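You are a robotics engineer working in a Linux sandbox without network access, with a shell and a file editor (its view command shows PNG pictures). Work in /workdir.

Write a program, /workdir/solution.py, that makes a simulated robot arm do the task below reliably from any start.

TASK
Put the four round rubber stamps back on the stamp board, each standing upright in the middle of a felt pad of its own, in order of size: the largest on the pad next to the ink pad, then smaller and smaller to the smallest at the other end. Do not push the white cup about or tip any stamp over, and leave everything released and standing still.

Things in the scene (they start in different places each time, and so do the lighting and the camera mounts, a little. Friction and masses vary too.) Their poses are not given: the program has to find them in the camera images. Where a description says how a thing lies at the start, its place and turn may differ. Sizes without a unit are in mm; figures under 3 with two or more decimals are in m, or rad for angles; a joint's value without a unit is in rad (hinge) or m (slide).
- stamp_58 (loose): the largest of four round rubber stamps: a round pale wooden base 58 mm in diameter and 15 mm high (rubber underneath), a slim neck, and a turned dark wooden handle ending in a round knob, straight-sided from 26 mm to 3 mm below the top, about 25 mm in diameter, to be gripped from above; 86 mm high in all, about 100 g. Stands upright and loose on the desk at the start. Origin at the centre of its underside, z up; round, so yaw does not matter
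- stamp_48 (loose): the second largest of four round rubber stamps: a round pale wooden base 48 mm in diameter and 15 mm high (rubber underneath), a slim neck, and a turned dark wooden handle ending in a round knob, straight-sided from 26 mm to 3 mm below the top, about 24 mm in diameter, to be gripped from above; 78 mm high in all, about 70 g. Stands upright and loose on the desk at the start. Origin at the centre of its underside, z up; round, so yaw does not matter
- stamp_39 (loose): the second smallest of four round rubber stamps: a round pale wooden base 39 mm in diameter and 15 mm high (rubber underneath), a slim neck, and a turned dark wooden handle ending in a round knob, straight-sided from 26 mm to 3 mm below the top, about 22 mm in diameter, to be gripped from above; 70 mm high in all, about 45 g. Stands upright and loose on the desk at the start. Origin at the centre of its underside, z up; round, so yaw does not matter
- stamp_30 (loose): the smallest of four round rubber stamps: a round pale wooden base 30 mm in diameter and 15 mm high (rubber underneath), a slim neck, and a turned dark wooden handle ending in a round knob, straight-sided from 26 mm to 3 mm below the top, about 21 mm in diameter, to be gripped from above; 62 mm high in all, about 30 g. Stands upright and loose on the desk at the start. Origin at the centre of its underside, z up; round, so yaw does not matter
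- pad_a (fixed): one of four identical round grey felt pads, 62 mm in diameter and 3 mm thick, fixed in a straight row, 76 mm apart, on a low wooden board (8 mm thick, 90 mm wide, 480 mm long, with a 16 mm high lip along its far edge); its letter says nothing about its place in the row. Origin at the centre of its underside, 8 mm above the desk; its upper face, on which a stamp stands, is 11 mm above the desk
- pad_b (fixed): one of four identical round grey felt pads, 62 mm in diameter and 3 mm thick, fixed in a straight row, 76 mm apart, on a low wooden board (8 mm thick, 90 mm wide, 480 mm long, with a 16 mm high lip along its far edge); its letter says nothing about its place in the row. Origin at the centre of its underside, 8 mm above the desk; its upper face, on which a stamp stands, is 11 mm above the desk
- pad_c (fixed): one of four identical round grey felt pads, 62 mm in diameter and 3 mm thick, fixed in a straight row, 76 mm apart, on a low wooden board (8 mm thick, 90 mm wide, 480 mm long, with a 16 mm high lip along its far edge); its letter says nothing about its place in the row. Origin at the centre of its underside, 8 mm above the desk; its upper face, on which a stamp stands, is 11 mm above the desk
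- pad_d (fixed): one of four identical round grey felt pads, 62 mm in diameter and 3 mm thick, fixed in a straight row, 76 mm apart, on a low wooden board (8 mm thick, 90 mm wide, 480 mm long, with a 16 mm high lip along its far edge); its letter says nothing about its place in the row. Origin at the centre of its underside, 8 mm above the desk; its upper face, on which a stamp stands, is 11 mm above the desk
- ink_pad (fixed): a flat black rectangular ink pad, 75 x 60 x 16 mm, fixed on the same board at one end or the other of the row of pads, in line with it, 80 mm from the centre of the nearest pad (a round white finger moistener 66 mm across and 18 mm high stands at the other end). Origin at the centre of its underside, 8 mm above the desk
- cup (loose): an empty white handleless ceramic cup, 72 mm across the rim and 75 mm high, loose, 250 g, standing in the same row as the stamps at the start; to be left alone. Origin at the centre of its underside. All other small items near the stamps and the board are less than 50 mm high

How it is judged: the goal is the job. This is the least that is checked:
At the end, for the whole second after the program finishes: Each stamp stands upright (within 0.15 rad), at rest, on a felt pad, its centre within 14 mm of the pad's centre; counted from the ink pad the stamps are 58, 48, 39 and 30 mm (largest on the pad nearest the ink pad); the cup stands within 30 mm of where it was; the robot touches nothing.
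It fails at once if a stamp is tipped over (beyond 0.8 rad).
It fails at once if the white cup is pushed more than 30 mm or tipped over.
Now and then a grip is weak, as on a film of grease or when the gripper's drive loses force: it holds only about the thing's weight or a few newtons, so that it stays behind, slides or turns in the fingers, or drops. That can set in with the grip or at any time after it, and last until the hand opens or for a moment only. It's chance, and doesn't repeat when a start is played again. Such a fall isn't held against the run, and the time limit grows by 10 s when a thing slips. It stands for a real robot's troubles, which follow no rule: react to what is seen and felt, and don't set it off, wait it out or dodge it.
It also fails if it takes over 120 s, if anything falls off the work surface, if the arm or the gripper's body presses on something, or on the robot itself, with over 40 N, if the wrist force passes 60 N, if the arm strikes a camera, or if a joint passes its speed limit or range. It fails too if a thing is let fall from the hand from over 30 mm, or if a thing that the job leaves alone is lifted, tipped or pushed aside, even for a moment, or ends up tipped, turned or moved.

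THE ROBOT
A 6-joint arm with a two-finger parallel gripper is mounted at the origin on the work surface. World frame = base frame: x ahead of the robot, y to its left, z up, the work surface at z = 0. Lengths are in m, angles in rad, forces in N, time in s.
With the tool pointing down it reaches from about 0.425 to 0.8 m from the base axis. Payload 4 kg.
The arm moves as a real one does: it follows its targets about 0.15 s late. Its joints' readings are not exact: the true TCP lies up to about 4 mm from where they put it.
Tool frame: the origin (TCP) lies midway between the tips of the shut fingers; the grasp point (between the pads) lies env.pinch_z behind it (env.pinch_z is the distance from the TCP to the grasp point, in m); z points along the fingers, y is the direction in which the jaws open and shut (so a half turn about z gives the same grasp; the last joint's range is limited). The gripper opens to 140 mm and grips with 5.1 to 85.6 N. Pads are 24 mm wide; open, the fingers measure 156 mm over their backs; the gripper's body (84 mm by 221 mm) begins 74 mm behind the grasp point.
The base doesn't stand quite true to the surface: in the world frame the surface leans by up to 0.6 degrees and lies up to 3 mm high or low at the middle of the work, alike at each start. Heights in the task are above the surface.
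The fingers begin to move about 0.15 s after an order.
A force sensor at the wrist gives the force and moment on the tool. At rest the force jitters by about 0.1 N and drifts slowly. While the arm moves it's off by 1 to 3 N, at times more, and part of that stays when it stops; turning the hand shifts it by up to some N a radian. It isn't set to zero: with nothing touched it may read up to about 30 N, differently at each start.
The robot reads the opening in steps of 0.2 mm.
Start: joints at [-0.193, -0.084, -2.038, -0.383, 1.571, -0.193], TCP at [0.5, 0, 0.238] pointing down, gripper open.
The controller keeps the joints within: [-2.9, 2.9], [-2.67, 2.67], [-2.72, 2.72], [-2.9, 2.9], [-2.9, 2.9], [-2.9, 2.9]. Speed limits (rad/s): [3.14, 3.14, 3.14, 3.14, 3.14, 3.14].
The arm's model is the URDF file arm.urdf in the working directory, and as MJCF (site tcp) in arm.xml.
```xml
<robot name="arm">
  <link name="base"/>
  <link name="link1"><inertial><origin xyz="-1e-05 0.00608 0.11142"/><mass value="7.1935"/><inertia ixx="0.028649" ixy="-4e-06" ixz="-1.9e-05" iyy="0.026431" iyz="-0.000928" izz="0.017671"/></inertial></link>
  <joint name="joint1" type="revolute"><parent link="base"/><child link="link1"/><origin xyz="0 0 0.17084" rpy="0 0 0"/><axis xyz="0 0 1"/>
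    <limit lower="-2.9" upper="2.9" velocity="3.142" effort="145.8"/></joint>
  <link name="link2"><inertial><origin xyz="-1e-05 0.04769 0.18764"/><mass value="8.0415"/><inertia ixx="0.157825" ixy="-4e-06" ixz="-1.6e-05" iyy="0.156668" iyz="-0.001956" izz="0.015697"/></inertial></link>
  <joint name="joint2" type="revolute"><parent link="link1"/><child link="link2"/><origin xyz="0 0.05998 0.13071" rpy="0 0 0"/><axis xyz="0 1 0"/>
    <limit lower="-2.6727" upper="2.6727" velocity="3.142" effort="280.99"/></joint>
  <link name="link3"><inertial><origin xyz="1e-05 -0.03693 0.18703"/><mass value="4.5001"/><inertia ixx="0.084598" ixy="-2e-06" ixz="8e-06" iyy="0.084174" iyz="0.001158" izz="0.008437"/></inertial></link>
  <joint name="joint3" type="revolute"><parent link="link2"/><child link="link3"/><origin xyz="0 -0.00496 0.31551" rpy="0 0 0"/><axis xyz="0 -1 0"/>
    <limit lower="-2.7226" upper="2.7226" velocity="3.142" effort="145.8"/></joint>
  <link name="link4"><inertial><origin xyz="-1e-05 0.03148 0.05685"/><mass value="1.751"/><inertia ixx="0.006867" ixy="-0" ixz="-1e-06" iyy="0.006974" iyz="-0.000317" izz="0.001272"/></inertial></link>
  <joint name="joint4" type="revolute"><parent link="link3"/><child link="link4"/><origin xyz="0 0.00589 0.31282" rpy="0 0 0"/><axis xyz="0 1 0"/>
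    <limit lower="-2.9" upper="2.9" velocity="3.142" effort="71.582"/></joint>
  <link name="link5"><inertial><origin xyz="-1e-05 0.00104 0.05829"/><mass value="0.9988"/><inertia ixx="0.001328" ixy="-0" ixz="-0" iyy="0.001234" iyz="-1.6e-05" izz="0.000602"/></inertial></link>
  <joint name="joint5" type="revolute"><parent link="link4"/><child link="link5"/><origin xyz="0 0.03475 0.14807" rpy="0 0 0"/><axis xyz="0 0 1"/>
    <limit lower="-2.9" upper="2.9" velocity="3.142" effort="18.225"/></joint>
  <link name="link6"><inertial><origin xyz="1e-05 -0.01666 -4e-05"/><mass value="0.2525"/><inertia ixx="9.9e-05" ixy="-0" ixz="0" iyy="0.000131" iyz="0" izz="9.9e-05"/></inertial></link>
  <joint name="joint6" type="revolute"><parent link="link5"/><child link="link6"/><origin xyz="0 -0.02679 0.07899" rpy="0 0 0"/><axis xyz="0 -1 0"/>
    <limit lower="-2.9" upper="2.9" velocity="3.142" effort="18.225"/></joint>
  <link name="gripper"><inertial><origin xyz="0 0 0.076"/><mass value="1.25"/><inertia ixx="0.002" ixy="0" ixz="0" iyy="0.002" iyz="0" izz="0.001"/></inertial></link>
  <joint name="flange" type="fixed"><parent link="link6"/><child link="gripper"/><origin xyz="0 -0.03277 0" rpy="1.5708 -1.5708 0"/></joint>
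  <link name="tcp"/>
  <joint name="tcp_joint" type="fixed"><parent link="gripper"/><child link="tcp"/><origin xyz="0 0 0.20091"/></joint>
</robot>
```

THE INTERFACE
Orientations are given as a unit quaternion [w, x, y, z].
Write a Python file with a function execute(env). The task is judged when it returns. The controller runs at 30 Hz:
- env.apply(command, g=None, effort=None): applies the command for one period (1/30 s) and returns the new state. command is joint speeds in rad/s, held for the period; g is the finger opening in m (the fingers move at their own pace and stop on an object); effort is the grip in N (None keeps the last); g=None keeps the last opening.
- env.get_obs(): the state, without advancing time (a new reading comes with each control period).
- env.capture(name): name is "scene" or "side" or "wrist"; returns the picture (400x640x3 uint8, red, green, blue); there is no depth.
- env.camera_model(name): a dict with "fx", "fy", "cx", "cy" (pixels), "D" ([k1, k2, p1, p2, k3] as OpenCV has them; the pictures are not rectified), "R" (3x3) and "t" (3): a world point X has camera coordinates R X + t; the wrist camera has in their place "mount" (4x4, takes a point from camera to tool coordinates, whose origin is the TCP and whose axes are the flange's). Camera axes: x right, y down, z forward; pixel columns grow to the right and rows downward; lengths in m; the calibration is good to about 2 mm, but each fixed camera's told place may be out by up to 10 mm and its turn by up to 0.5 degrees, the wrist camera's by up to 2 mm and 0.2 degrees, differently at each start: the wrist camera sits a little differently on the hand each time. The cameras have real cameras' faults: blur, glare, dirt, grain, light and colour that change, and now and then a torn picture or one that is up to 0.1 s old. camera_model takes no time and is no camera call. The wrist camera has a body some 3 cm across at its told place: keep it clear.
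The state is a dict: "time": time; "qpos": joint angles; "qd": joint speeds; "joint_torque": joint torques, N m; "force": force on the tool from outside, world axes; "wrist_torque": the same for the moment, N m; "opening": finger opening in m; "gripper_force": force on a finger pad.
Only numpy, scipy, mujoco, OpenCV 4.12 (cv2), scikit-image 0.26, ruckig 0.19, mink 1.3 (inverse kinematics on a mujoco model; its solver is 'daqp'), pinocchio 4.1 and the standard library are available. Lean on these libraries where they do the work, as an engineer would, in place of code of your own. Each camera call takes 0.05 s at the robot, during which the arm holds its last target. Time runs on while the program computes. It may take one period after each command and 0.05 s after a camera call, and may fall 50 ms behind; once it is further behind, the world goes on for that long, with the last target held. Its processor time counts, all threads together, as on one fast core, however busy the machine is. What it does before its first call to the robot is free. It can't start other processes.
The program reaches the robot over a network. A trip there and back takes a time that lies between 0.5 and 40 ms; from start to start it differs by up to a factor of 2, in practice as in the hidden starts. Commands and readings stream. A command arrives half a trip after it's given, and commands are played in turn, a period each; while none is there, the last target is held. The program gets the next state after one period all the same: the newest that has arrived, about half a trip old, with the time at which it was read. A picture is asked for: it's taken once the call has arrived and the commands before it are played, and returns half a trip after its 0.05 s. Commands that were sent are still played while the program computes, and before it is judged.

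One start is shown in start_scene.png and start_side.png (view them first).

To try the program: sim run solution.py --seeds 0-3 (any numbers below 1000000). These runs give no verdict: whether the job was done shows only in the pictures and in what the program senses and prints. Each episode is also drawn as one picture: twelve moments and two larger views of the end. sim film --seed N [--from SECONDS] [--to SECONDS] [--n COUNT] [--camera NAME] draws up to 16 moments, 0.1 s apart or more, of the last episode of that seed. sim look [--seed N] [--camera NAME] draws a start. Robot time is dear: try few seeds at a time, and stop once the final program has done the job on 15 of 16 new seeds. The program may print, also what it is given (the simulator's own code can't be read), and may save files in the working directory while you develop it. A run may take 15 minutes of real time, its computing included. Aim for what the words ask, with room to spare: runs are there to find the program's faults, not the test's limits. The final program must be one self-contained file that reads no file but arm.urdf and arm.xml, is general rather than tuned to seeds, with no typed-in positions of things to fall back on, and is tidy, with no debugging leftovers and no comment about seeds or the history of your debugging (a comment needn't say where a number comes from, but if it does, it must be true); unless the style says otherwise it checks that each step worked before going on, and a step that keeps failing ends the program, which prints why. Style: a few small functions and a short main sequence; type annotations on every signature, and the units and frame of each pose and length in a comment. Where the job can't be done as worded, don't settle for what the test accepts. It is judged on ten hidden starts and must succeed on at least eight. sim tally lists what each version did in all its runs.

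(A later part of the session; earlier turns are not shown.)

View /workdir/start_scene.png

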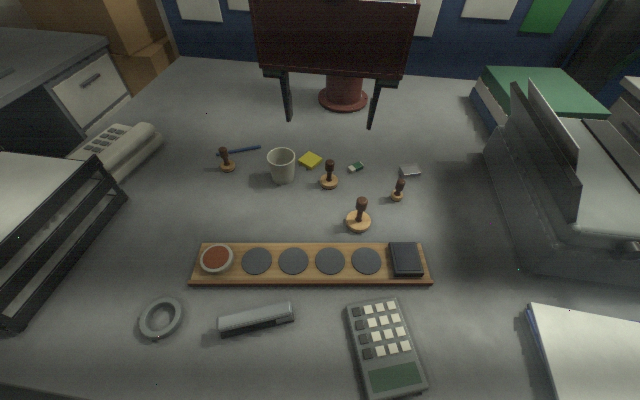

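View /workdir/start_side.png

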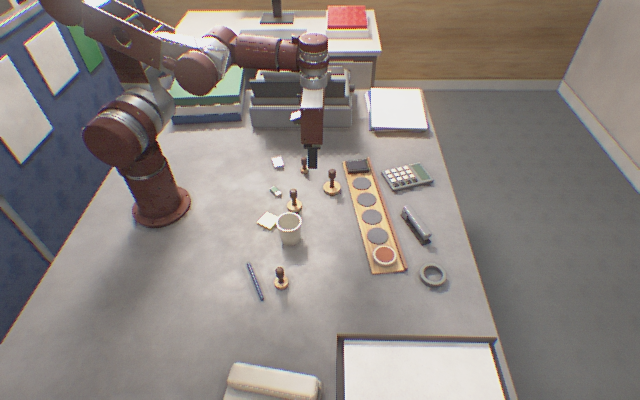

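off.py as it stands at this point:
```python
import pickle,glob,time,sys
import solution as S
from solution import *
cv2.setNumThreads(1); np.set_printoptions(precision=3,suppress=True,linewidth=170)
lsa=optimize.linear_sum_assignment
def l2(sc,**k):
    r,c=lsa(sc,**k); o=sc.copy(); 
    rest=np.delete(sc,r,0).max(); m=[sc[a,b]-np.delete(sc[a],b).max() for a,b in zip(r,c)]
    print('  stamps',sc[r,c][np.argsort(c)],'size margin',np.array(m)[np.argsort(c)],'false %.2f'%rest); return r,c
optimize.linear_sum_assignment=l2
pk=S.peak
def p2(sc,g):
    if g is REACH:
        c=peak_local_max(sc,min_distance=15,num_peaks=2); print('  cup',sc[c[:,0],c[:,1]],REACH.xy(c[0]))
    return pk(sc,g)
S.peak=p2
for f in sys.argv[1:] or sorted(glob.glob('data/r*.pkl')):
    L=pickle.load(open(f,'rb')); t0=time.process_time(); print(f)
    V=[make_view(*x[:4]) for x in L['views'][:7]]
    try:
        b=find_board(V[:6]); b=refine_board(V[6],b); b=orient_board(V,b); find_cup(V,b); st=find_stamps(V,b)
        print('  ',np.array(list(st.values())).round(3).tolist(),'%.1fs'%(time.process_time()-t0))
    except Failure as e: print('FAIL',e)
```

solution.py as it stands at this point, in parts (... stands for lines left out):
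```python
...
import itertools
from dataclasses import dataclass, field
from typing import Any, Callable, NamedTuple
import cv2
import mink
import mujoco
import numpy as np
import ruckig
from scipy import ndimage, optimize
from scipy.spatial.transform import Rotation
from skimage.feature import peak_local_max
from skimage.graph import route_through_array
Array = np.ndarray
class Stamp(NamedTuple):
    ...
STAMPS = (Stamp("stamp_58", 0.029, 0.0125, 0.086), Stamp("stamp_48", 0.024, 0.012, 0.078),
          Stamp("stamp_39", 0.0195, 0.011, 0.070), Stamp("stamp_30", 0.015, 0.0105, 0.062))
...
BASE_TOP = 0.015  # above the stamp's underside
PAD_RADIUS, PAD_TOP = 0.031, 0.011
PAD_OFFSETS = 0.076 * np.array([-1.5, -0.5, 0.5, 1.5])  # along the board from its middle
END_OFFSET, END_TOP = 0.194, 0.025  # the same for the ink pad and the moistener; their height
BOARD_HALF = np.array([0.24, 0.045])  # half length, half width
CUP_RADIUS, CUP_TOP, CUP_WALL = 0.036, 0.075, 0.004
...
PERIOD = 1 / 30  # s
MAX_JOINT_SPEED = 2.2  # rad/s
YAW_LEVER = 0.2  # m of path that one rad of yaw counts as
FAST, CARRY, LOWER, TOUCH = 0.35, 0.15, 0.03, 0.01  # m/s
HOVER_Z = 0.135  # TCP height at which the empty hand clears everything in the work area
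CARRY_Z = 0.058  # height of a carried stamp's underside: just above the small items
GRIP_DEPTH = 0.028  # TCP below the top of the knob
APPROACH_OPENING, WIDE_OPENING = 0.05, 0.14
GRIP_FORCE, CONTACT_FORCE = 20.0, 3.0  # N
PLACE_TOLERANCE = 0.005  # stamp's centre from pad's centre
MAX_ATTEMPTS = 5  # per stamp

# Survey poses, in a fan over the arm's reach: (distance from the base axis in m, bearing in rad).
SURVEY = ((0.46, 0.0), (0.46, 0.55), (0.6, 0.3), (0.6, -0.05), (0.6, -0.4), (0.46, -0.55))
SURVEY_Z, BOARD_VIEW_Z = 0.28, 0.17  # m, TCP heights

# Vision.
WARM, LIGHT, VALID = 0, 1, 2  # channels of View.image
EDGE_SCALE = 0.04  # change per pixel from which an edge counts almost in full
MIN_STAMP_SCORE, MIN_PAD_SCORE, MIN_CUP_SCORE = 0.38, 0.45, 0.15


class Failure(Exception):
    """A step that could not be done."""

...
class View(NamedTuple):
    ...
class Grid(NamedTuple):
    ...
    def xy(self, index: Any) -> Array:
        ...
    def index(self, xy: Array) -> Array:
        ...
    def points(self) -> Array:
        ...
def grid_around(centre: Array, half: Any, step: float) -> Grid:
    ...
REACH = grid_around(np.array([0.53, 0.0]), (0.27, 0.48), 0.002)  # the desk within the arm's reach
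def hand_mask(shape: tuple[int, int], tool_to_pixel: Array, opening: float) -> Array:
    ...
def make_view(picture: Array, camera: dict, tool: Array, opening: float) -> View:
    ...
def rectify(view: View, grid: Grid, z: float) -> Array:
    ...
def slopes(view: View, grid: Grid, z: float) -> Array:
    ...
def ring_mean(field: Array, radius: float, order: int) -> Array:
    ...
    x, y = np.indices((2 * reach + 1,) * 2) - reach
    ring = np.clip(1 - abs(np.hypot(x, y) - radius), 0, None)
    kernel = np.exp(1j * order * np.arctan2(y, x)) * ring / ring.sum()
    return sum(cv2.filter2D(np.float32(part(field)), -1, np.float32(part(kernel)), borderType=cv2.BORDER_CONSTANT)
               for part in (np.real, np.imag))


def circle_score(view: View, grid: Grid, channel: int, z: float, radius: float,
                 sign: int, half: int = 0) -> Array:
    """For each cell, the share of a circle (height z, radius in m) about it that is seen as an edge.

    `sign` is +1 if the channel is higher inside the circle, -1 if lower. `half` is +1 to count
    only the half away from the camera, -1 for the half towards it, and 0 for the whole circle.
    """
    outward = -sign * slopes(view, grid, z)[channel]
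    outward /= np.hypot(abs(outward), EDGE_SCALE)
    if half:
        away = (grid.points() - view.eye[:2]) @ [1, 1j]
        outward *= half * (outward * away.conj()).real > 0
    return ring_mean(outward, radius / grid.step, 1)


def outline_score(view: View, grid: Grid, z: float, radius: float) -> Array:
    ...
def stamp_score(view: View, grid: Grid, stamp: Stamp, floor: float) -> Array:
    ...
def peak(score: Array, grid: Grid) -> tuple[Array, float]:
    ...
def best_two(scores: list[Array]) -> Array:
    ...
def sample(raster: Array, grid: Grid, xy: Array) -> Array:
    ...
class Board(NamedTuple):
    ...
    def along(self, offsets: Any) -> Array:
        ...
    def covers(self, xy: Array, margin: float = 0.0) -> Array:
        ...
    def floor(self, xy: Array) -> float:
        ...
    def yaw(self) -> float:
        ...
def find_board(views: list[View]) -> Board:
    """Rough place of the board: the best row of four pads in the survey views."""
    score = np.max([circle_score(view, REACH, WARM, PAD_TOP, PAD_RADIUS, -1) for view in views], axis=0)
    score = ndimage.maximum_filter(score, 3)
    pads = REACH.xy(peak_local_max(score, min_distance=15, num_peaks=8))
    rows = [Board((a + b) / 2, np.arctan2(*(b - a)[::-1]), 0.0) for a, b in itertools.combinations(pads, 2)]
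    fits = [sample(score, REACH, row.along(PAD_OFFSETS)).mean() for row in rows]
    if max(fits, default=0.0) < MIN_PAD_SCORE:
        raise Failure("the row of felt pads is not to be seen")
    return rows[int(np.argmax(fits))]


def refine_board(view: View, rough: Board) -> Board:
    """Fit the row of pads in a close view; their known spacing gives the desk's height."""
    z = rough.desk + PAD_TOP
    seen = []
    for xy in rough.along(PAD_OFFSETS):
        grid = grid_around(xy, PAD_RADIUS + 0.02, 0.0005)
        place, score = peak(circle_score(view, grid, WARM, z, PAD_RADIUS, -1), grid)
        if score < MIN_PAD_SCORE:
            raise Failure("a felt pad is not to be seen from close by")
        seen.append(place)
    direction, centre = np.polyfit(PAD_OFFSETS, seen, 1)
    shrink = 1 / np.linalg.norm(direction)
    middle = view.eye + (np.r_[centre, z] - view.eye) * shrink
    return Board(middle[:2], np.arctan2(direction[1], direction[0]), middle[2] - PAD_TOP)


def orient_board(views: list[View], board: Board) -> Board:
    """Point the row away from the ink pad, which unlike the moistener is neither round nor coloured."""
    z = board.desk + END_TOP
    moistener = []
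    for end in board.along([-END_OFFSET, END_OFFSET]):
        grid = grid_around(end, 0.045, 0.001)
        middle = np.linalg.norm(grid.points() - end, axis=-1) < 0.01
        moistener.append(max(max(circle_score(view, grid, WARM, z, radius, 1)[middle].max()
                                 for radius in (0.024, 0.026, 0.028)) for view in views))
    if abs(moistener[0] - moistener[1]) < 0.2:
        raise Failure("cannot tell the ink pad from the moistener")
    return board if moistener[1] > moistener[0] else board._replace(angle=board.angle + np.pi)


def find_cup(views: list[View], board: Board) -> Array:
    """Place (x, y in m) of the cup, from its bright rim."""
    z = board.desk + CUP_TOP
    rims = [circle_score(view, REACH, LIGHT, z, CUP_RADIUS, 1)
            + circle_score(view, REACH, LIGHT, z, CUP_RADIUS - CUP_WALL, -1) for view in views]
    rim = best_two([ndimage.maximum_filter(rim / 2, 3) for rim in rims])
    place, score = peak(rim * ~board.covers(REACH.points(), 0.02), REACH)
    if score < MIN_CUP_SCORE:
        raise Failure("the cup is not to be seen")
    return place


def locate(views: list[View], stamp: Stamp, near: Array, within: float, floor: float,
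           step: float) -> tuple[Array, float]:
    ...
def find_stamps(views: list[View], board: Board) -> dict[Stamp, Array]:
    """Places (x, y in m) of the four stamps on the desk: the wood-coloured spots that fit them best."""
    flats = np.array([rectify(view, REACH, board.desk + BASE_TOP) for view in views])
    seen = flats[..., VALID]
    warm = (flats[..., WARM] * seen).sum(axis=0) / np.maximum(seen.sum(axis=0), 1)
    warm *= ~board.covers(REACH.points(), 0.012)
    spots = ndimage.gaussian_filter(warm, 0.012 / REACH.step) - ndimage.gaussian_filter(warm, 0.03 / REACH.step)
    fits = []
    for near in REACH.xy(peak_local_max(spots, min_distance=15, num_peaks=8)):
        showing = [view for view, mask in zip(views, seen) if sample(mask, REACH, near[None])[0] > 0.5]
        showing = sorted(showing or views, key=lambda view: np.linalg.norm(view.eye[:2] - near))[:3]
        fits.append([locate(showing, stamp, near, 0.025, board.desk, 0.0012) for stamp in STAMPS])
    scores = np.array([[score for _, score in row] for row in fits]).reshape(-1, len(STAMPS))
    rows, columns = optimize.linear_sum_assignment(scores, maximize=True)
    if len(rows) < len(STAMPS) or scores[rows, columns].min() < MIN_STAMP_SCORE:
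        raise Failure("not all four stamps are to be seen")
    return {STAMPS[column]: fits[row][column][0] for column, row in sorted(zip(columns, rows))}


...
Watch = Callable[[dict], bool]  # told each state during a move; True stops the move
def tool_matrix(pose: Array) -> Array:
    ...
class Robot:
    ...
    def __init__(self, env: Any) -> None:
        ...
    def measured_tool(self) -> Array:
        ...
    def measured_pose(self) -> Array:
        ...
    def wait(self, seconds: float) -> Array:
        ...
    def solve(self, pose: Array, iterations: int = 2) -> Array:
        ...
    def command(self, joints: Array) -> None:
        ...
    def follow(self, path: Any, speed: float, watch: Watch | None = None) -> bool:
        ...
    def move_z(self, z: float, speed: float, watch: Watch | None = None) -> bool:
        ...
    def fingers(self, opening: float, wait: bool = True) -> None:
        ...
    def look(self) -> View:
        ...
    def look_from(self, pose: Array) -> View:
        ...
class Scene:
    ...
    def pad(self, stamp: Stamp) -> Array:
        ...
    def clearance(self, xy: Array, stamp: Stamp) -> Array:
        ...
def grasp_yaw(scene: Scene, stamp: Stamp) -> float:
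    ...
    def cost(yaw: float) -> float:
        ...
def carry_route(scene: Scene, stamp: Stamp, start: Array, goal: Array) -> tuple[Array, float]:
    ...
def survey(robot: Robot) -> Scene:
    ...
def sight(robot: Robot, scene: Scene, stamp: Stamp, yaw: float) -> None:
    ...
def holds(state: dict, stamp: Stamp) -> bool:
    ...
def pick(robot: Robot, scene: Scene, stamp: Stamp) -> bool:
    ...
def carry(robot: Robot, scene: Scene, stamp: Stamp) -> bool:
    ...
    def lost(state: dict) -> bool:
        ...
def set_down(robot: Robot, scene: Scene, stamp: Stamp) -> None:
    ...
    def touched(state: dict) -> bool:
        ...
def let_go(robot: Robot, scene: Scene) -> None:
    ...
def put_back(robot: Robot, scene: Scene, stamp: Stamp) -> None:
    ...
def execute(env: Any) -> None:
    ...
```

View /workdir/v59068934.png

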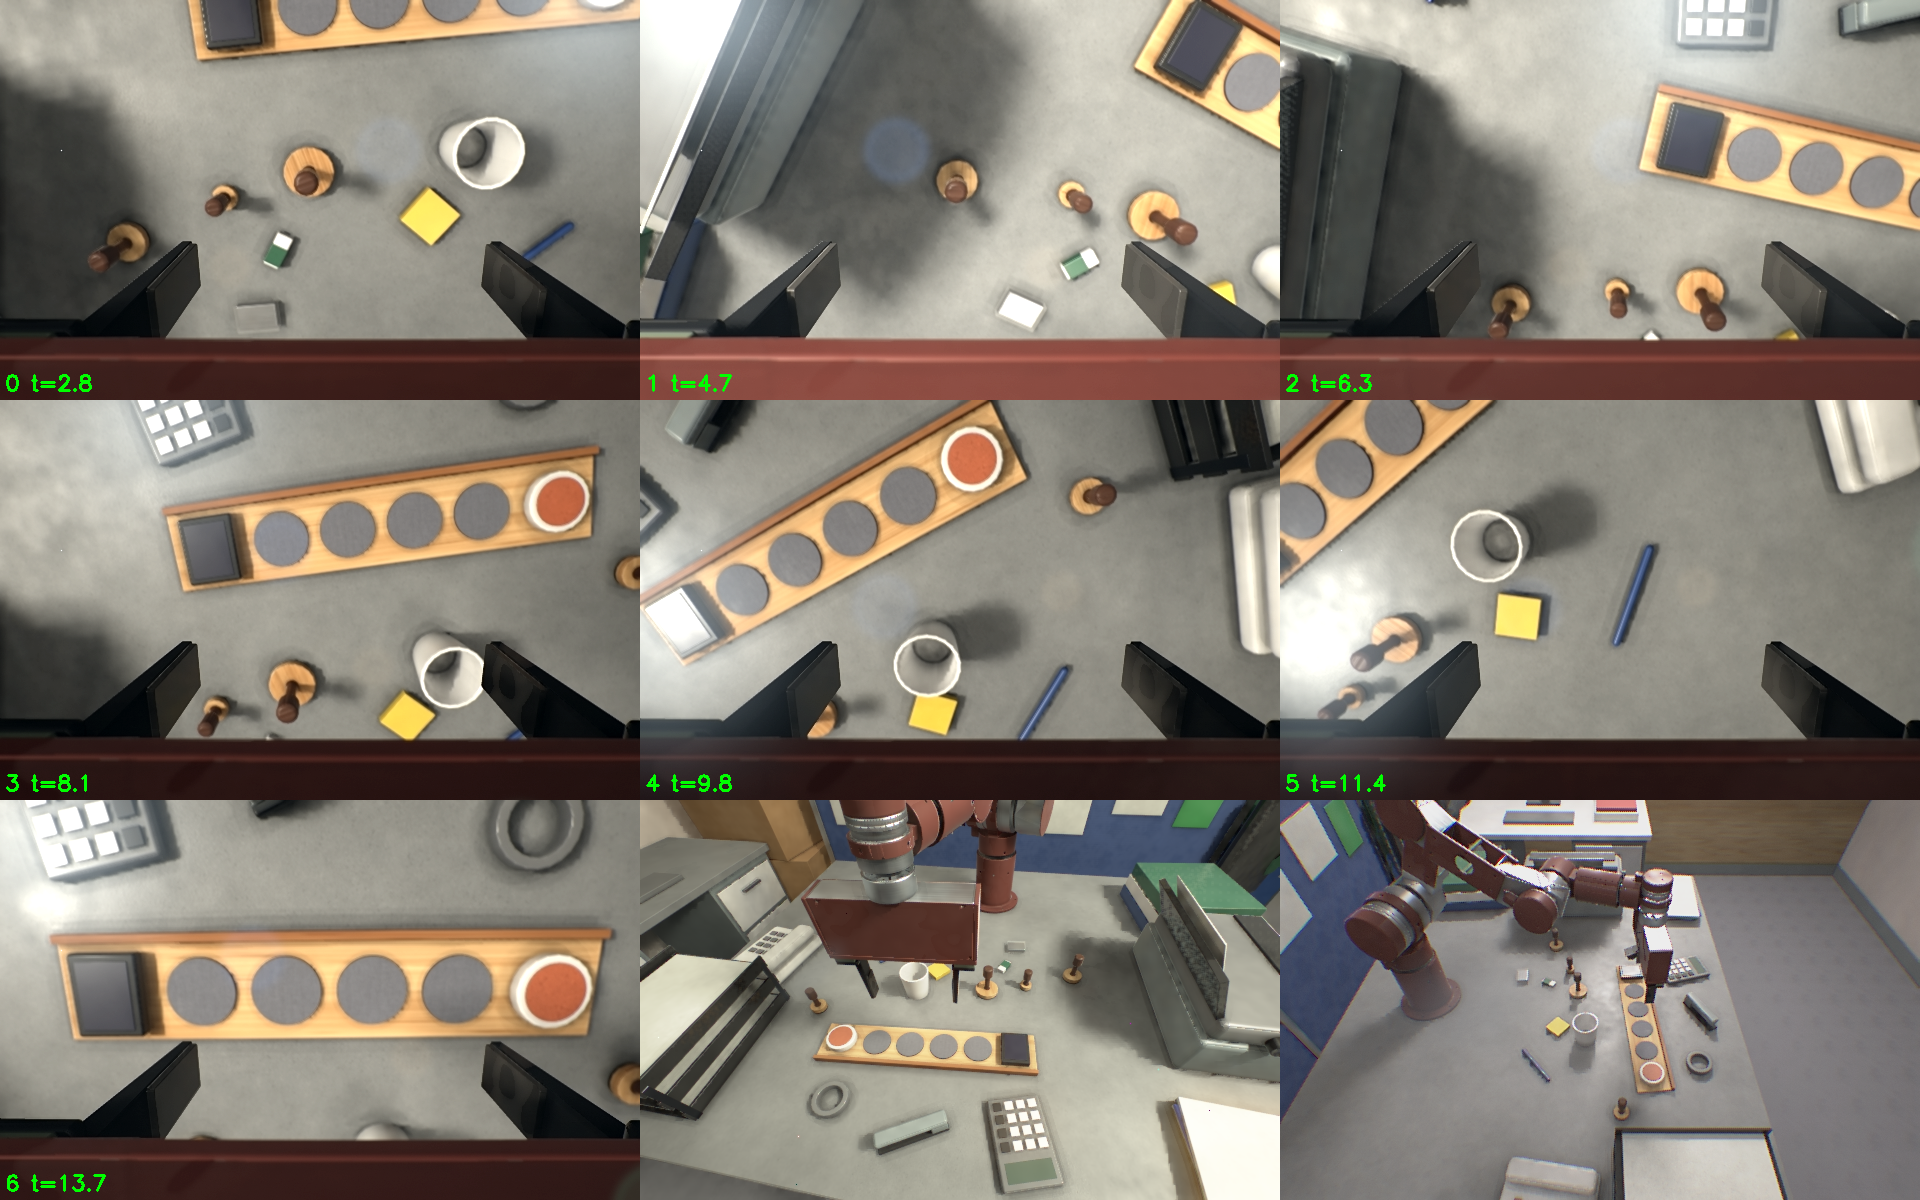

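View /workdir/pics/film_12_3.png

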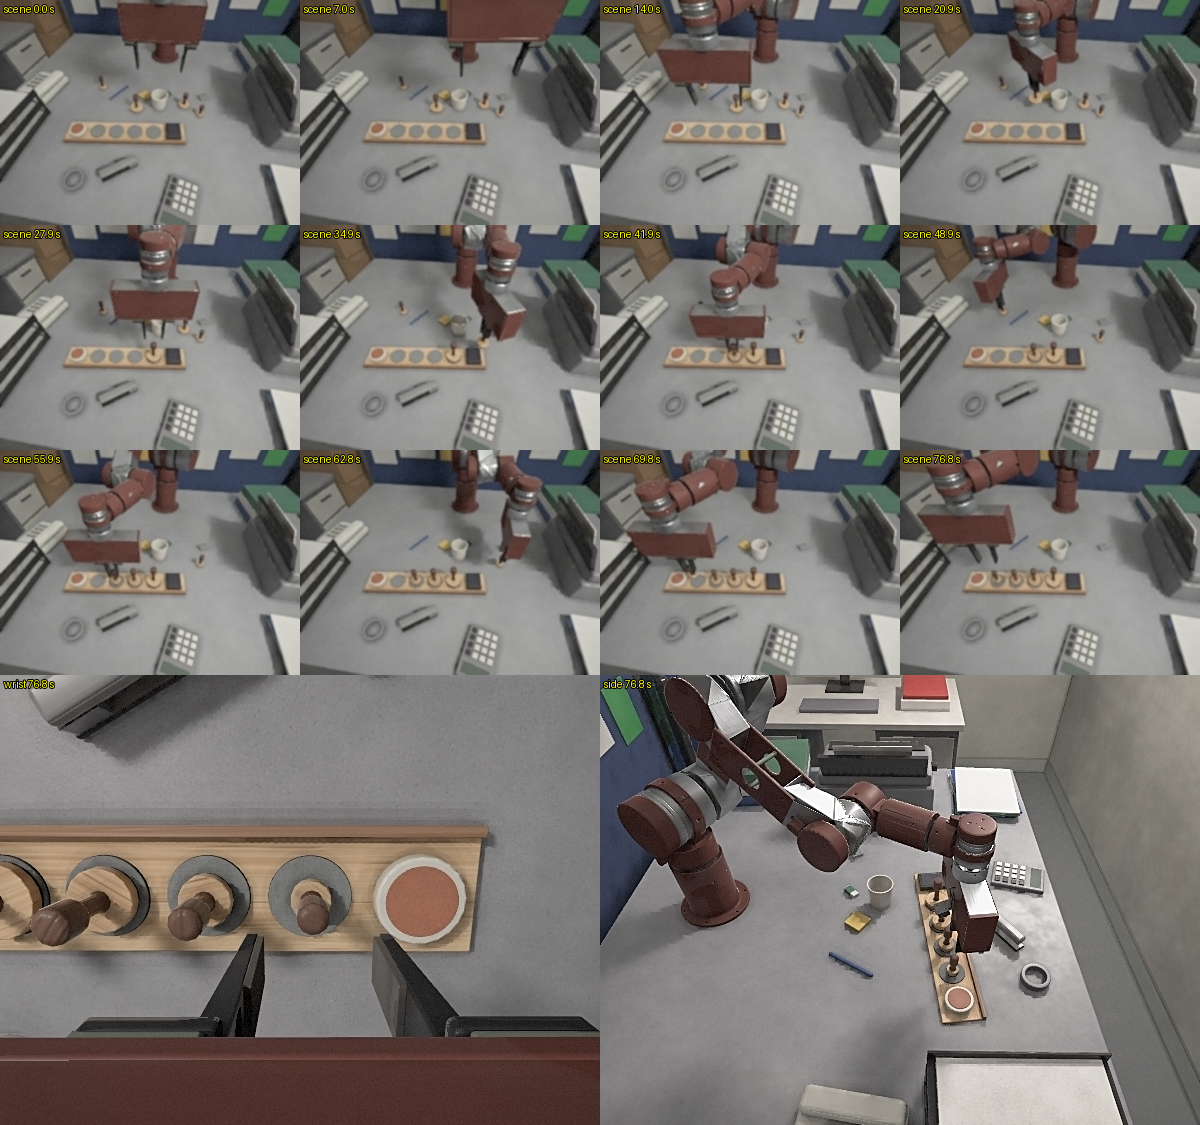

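```bash
cd /workdir; python - <<'E'
s=open('solution.py').read()
i=s.index("def circle_score"); j=s.index("def peak(")
s=s[:i]+'''def circle_score(view: View, grid: Grid, channel: int, z: float, radius: float, sign: int) -> Array:
    """For each cell, the share of a circle (height z, radius in m) about it that is seen as an edge.

    `sign` is +1 if the channel is higher inside the circle and -1 if it is lower.
    """
    outward = -sign * slopes(view, grid, z)[channel]
    return ring_mean(outward / np.hypot(abs(outward), EDGE_SCALE), radius / grid.step, 1)


def outline_score(view: View, grid: Grid, z: float, radius: float) -> Array:
    """As circle_score, for an edge in either channel and of either sign."""
    warm, light = slopes(view, grid, z)
    warm *= 2
    edges = (warm ** 2 + light ** 2) / (abs(warm) ** 2 + abs(light) ** 2 + EDGE_SCALE ** 2)
    return np.maximum(ring_mean(edges, radius / grid.step, 2), 0)


def stamp_score(view: View, grid: Grid, stamp: Stamp, floor: float, lean: float = 0.0) -> Array:
    """For each cell, how well `stamp` fits the view with its knob there, standing at height `floor` (m).

    The base may lie up to `lean` m to the side of the knob.
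    """
    base = outline_score(view, grid, floor + BASE_TOP, stamp.radius)
    knob = outline_score(view, grid, floor + stamp.height - 0.003, stamp.knob)
    return np.sqrt(ndimage.maximum_filter(base, 2 * round(lean / grid.step) + 1) * knob)


'''+s[j:]
open('solution.py','w').write(s)
E
cat > off2.py <<'E'
import pickle,glob
from solution import *
np.set_printoptions(precision=4,suppress=True)
for f in sorted(glob.glob('data/r590*.pkl')):
    L=pickle.load(open(f,'rb'))
    for x in L['views'][7:]:
        v=make_view(*x[:4]); n=x[2][:2,3]; fl=.011 if n[0]>.58 else 0
        r=[locate([v],st,n,.02,fl-.003,.0005) for st in STAMPS]; k=np.argmax([a[1] for a in r])
        g=grid_around(n,.12,.001); sc=stamp_score(v,g,STAMPS[k],fl-.003,.015); c=peak_local_max(sc,min_distance=20,num_peaks=3,exclude_border=False)
        print(k,np.round((r[k][0]-n)*1e3,1),[round(a[1],2) for a in r],'| lean',[(np.round((g.xy(a)-n)*1e3).tolist(),round(float(sc[tuple(a)]),2)) for a in c])
E
python off.py; python off2.py
```

```text
data/r55597388.pkl
  cup [0.772 0.1  ] [0.468 0.27 ]
  stamps [0.683 0.807 0.65  0.61 ] size margin [0.373 0.301 0.308 0.229] false 0.27
   [[0.407, 0.113], [0.492, -0.268], [0.503, 0.176], [0.544, -0.105]] 4.5s
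data/r55597394.pkl
  cup [0.249 0.085] [ 0.484 -0.086]
  stamps [0.591 0.448 0.29  0.442] size margin [0.34  0.128 0.048 0.142] false 0.25
FAIL not all four stamps are to be seen
data/r59068934.pkl
  cup [0.744 0.118] [ 0.486 -0.158]
  stamps [0.723 0.546 0.301 0.524] size margin [0.37  0.238 0.13  0.238] false 0.25
FAIL not all four stamps are to be seen
data/r59069469.pkl
  cup [0.61  0.135] [0.456 0.002]
  stamps [0.688 0.637 0.66  0.586] size margin [0.31  0.29  0.22  0.277] false 0.26
   [[0.486, -0.098], [0.439, 0.119], [0.361, -0.303], [0.487, 0.191]] 4.3s
data/r59069517.pkl
  cup [0.76  0.097] [0.468 0.27 ]
  stamps [0.651 0.809 0.635 0.62 ] size margin [0.348 0.315 0.311 0.225] false 0.26
   [[0.408, 0.113], [0.492, -0.268], [0.504, 0.176], [0.544, -0.104]] 4.0s
data/r59071807.pkl
  cup [0.241 0.088] [ 0.484 -0.086]
  stamps [0.585 0.444 0.312 0.446] size margin [0.345 0.167 0.021 0.143] false 0.25
FAIL not all four stamps are to be seen
0 [-1.  1.] [0.75, 0.23, 0.23, 0.27] | lean [([-1.0, 1.0], 0.72), ([106.0, 75.0], 0.27), ([114.0, 97.0], 0.23)]
0 [ 0.5 -0. ] [0.64, 0.21, 0.18, 0.27] | lean [([1.0, -0.0], 0.6), ([10.0, -80.0], 0.48), ([-5.0, 73.0], 0.32)]
1 [-2.   0.5] [0.37, 0.7, 0.27, 0.31] | lean [([-2.0, 0.0], 0.68), ([8.0, -108.0], 0.38), ([-58.0, -75.0], 0.27)]
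1 [ 0.5 -0.5] [0.54, 0.68, 0.3, 0.31] | lean [([1.0, -1.0], 0.65), ([-13.0, 78.0], 0.4), ([7.0, -84.0], 0.33)]
2 [-2.   1.5] [0.19, 0.29, 0.69, 0.32] | lean [([-2.0, 2.0], 0.67), ([-5.0, 86.0], 0.15), ([61.0, 76.0], 0.14)]
2 [-0.5  0. ] [0.41, 0.36, 0.64, 0.29] | lean [([0.0, 0.0], 0.6), ([-13.0, 77.0], 0.41), ([5.0, 54.0], 0.36)]
3 [-2.5  0. ] [0.11, 0.16, 0.27, 0.64] | lean [([-2.0, 0.0], 0.62), ([75.0, -94.0], 0.26), ([-101.0, -4.0], 0.19)]
3 [-0.5 -0.5] [0.38, 0.39, 0.3, 0.62] | lean [([0.0, -1.0], 0.6), ([-14.0, 78.0], 0.47), ([48.0, -86.0], 0.31)]
0 [0. 1.] [0.76, 0.25, 0.24, 0.35] | lean [([0.0, 1.0], 0.74), ([92.0, 58.0], 0.4), ([-42.0, 88.0], 0.17)]
0 [1. 0.] [0.59, 0.19, 0.15, 0.27] | lean [([1.0, 0.0], 0.57), ([-5.0, 84.0], 0.51), ([6.0, 62.0], 0.45)]
1 [-1.5 -1.5] [0.28, 0.72, 0.31, 0.33] | lean [([-2.0, -1.0], 0.7), ([-66.0, 23.0], 0.16), ([-81.0, 50.0], 0.15)]
1 [ 0. -0.] [0.58, 0.69, 0.28, 0.28] | lean [([0.0, -0.0], 0.69), ([3.0, -79.0], 0.49), ([-7.0, 87.0], 0.33)]
2 [0.5 1.5] [0.16, 0.33, 0.69, 0.33] | lean [([1.0, 1.0], 0.68), ([103.0, 38.0], 0.25), ([-21.0, 80.0], 0.22)]
2 [0.5 0.5] [0.18, 0.32, 0.71, 0.29] | lean [([1.0, 0.0], 0.7), ([104.0, 37.0], 0.25), ([-28.0, 75.0], 0.24)]
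2 [-1.   0.5] [0.16, 0.33, 0.71, 0.3] | lean [([-1.0, 0.0], 0.69), ([103.0, 37.0], 0.25), ([-29.0, 75.0], 0.24)]
2 [-1.  -0.5] [0.47, 0.39, 0.7, 0.29] | lean [([-1.0, -1.0], 0.68), ([2.0, -79.0], 0.53), ([40.0, -27.0], 0.29)]
3 [-1.5 -1.5] [0.12, 0.19, 0.28, 0.65] | lean [([-1.0, -1.0], 0.63), ([98.0, -87.0], 0.3), ([110.0, 16.0], 0.3)]
3 [0.  0.5] [0.4, 0.41, 0.37, 0.63] | lean [([0.0, 0.0], 0.61), ([0.0, -80.0], 0.54), ([38.0, 94.0], 0.35)]
0 [-0.5  2. ] [0.61, 0.2, 0.15, 0.23] | lean [([-1.0, 2.0], 0.58), ([108.0, 107.0], 0.14), ([97.0, 43.0], 0.13)]
0 [ 0.  -0.5] [0.64, 0.21, 0.17, 0.21] | lean [([0.0, 0.0], 0.58), ([-15.0, -68.0], 0.26), ([16.0, -75.0], 0.25)]
1 [0.  2.5] [0.29, 0.5, 0.25, 0.23] | lean [([-1.0, 2.0], 0.5), ([87.0, -96.0], 0.25), ([101.0, 82.0], 0.09)]
1 [ 0.  -0.5] [0.49, 0.57, 0.24, 0.26] | lean [([0.0, -1.0], 0.53), ([-21.0, -77.0], 0.36), ([99.0, -67.0], 0.29)]
2 [-2.   2.5] [0.1, 0.23, 0.56, 0.3] | lean [([-2.0, 2.0], 0.54), ([68.0, -98.0], 0.22), ([-33.0, -90.0], 0.21)]
2 [0. 0.] [0.29, 0.3, 0.55, 0.32] | lean [([0.0, -0.0], 0.52), ([-21.0, -77.0], 0.41), ([8.0, -67.0], 0.3)]
3 [-0.5  2. ] [0.09, 0.12, 0.2, 0.5] | lean [([-1.0, 2.0], 0.51), ([90.0, -102.0], 0.2), ([111.0, -98.0], 0.2)]
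3 [ 0. -0.] [0.27, 0.33, 0.26, 0.51] | lean [([0.0, -0.0], 0.49), ([-21.0, -76.0], 0.45), ([32.0, 54.0], 0.22)]
```

```bash
cd /workdir; python - <<'E'
s=open('solution.py').read()
i=s.index("def circle_score"); j=s.index("def outline_score(")
s=s[:i]+'''def circle_score(view: View, grid: Grid, z: float, radius: float, inside: tuple[int, int],
                 half: int = 0) -> Array:
    """For each cell, the share of a circle (height z, radius in m) about it that is seen as an edge.

    `inside` says how [WARM, LIGHT] differ inside the circle from outside. `half` is +1 to count
    only the half away from the camera, -1 for the half towards it, and 0 for the whole circle.
    """
    warm, light = slopes(view, grid, z)
    outward = -inside[0] * warm - inside[1] * light
    outward /= np.hypot(abs(outward), EDGE_SCALE)
    if half:
        away = (grid.points() - view.eye[:2]) @ [1, 1j]
        outward *= half * (outward * away.conj()).real > 0
    return ring_mean(outward, radius / grid.step, 1)


'''+s[j:]
s=s.replace('''    knob = outline_score(view, grid, floor + stamp.height - 0.003, stamp.knob)
    return np.sqrt(ndimage.maximum_filter(base, 2 * round(lean / grid.step) + 1) * knob)
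''','''    base = ndimage.maximum_filter(base, 2 * round(lean / grid.step) + 1)
    top = floor + stamp.height
    knob = (circle_score(view, grid, top - 0.003, stamp.knob, DARK_WOOD, 1)
            + circle_score(view, grid, top - 0.026, stamp.knob, DARK_WOOD, -1))
    return np.sqrt(base * np.maximum(knob, 0))
''')
s=s.replace("circle_score(view, REACH, WARM, PAD_TOP, PAD_RADIUS, -1)","circle_score(view, REACH, PAD_TOP, PAD_RADIUS, GREYER)")
s=s.replace("circle_score(view, grid, WARM, z, PAD_RADIUS, -1)","circle_score(view, grid, z, PAD_RADIUS, GREYER)")
s=s.replace("circle_score(view, grid, WARM, z, radius, 1)","circle_score(view, grid, z, radius, REDDER)")
s=s.replace("circle_score(view, REACH, LIGHT, z, CUP_RADIUS, 1)","circle_score(view, REACH, z, CUP_RADIUS, BRIGHTER)")
s=s.replace("circle_score(view, REACH, LIGHT, z, CUP_RADIUS - CUP_WALL, -1)","circle_score(view, REACH, z, CUP_RADIUS - CUP_WALL, DARKER)")
s=s.replace("EDGE_SCALE = 0.04","REDDER, GREYER, BRIGHTER, DARKER, DARK_WOOD = (1, 0), (-1, 0), (0, 1), (0, -1), (1, -1)  # [WARM, LIGHT]\nEDGE_SCALE = 0.04",1)
s=s.replace("""        showing = [view for view, mask in zip(views, seen) if sample(mask, REACH, near[None])[0] > 0.5]
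""","""        around = near + 0.035 * np.array([(1, 0), (-1, 0), (0, 1), (0, -1)])
        showing = [view for view, mask in zip(views, seen) if sample(mask, REACH, around).min() > 0.5]
""")
s=s.replace("(0.6, 0.3), (0.6, -0.05), (0.6, -0.4)","(0.6, 0.35), (0.6, -0.05), (0.6, -0.45)")
open('solution.py','w').write(s)
E
python off.py; python off2.py
```

```text
data/r55597388.pkl
  cup [0.772 0.1  ] [0.468 0.27 ]
  stamps [0.753 0.814 0.737 0.689] size margin [0.413 0.307 0.246 0.199] false 0.30
   [[0.407, 0.114], [0.493, -0.268], [0.502, 0.175], [0.544, -0.104]] 4.8s
data/r55597394.pkl
  cup [0.249 0.085] [ 0.484 -0.086]
  stamps [0.666 0.534 0.69  0.555] size margin [0.349 0.17  0.216 0.106] false 0.30
   [[0.472, -0.183], [0.458, 0.196], [0.425, 0.027], [0.564, 0.091]] 4.3s
data/r59068934.pkl
  cup [0.744 0.118] [ 0.486 -0.158]
  stamps [0.705 0.448 0.697 0.588] size margin [0.323 0.181 0.248 0.201] false 0.20
   [[0.462, 0.024], [0.377, 0.248], [0.582, -0.388], [0.434, 0.126]] 4.3s
data/r59069469.pkl
  cup [0.61  0.135] [0.456 0.002]
  stamps [0.754 0.688 0.676 0.69 ] size margin [0.327 0.23  0.148 0.236] false 0.41
   [[0.485, -0.099], [0.44, 0.122], [0.362, -0.303], [0.487, 0.191]] 4.1s
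data/r59069517.pkl
  cup [0.76  0.097] [0.468 0.27 ]
  stamps [0.746 0.802 0.744 0.702] size margin [0.418 0.278 0.28  0.197] false 0.29
   [[0.407, 0.113], [0.493, -0.268], [0.502, 0.175], [0.544, -0.104]] 3.9s
data/r59071807.pkl
  cup [0.241 0.088] [ 0.484 -0.086]
  stamps [0.68  0.529 0.688 0.579] size margin [0.377 0.207 0.218 0.172] false 0.29
   [[0.472, -0.184], [0.457, 0.198], [0.425, 0.026], [0.564, 0.09]] 4.3s
0 [-1.   1.5] [0.73, 0.31, 0.28, 0.29] | lean [([-1.0, 1.0], 0.71), ([-44.0, 17.0], 0.32), ([104.0, 109.0], 0.23)]
0 [ 0.5 -0. ] [0.65, 0.24, 0.24, 0.29] | lean [([0.0, -0.0], 0.63), ([8.0, -83.0], 0.38), ([-7.0, 73.0], 0.32)]
1 [-2.5  1. ] [0.4, 0.71, 0.36, 0.29] | lean [([-2.0, 1.0], 0.7), ([32.0, -99.0], 0.39), ([5.0, -107.0], 0.38)]
1 [ 1.5 -0.5] [0.6, 0.65, 0.31, 0.33] | lean [([1.0, -1.0], 0.64), ([-12.0, 77.0], 0.5), ([-17.0, 109.0], 0.29)]
2 [-2.  3.] [0.26, 0.44, 0.73, 0.4] | lean [([-2.0, 3.0], 0.74), ([-1.0, 94.0], 0.2), ([52.0, 63.0], 0.2)]
2 [1.  0.5] [0.46, 0.56, 0.7, 0.32] | lean [([1.0, 0.0], 0.69), ([-12.0, 77.0], 0.47), ([105.0, 76.0], 0.3)]
3 [-2.5 -0.5] [0.14, 0.17, 0.37, 0.72] | lean [([-2.0, -1.0], 0.7), ([65.0, -106.0], 0.31), ([-98.0, 2.0], 0.2)]
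3 [0.5 0. ] [0.46, 0.42, 0.47, 0.72] | lean [([1.0, 0.0], 0.69), ([-13.0, 78.0], 0.52), ([27.0, -73.0], 0.39)]
0 [-0.5  1. ] [0.78, 0.33, 0.33, 0.31] | lean [([0.0, 1.0], 0.75), ([90.0, 59.0], 0.38), ([-86.0, 109.0], 0.19)]
0 [0.5 0. ] [0.56, 0.27, 0.26, 0.26] | lean [([0.0, 0.0], 0.54), ([16.0, 80.0], 0.29), ([5.0, -80.0], 0.28)]
1 [-2.   0.5] [0.45, 0.67, 0.28, 0.36] | lean [([-2.0, 1.0], 0.68), ([-78.0, 41.0], 0.18), ([-108.0, -91.0], 0.14)]
0 [4.  0.5] [0.68, 0.68, 0.33, 0.33] | lean [([4.0, 1.0], 0.7), ([5.0, -76.0], 0.56), ([14.0, 80.0], 0.36)]
2 [0.5 2. ] [0.2, 0.37, 0.72, 0.34] | lean [([1.0, 1.0], 0.71), ([-33.0, 93.0], 0.26), ([-11.0, 62.0], 0.25)]
2 [1.  0.5] [0.21, 0.36, 0.75, 0.33] | lean [([1.0, 0.0], 0.75), ([-32.0, 91.0], 0.27), ([-11.0, 60.0], 0.26)]
2 [-0.5  0.5] [0.2, 0.36, 0.75, 0.32] | lean [([0.0, 0.0], 0.75), ([-34.0, 91.0], 0.27), ([-12.0, 60.0], 0.26)]
2 [ 0.  -0.5] [0.55, 0.5, 0.77, 0.35] | lean [([0.0, -1.0], 0.76), ([2.0, -79.0], 0.56), ([53.0, -19.0], 0.31)]
3 [-0.5 -1.5] [0.17, 0.19, 0.37, 0.73] | lean [([-1.0, -2.0], 0.7), ([89.0, -98.0], 0.36), ([87.0, -47.0], 0.31)]
3 [0.5 0.5] [0.48, 0.38, 0.38, 0.72] | lean [([0.0, 0.0], 0.7), ([1.0, -79.0], 0.61), ([51.0, 96.0], 0.4)]
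0 [-0.5  2. ] [0.66, 0.28, 0.2, 0.22] | lean [([-1.0, 2.0], 0.66), ([9.0, 48.0], 0.19), ([79.0, 113.0], 0.16)]
0 [-0.5 -0.5] [0.69, 0.32, 0.22, 0.26] | lean [([-1.0, -1.0], 0.63), ([-18.0, -77.0], 0.25), ([20.0, -81.0], 0.24)]
1 [0. 3.] [0.32, 0.58, 0.28, 0.25] | lean [([-1.0, 3.0], 0.57), ([100.0, -97.0], 0.36), ([110.0, 95.0], 0.11)]
1 [ 0.  -0.5] [0.57, 0.63, 0.32, 0.26] | lean [([0.0, -1.0], 0.59), ([-21.0, -77.0], 0.46), ([99.0, -71.0], 0.32)]
2 [-2.   2.5] [0.16, 0.29, 0.66, 0.34] | lean [([-2.0, 2.0], 0.63), ([47.0, -101.0], 0.26), ([-31.0, -93.0], 0.24)]
2 [ 1.  -0.5] [0.38, 0.37, 0.65, 0.38] | lean [([1.0, -0.0], 0.64), ([-21.0, -78.0], 0.44), ([58.0, 12.0], 0.21)]
3 [-1.   2.5] [0.16, 0.16, 0.28, 0.61] | lean [([-1.0, 3.0], 0.63), ([95.0, -108.0], 0.2), ([111.0, 101.0], 0.16)]
3 [ 0.5 -0.5] [0.37, 0.3, 0.29, 0.64] | lean [([0.0, -0.0], 0.62), ([-21.0, -76.0], 0.49), ([76.0, 79.0], 0.3)]
```

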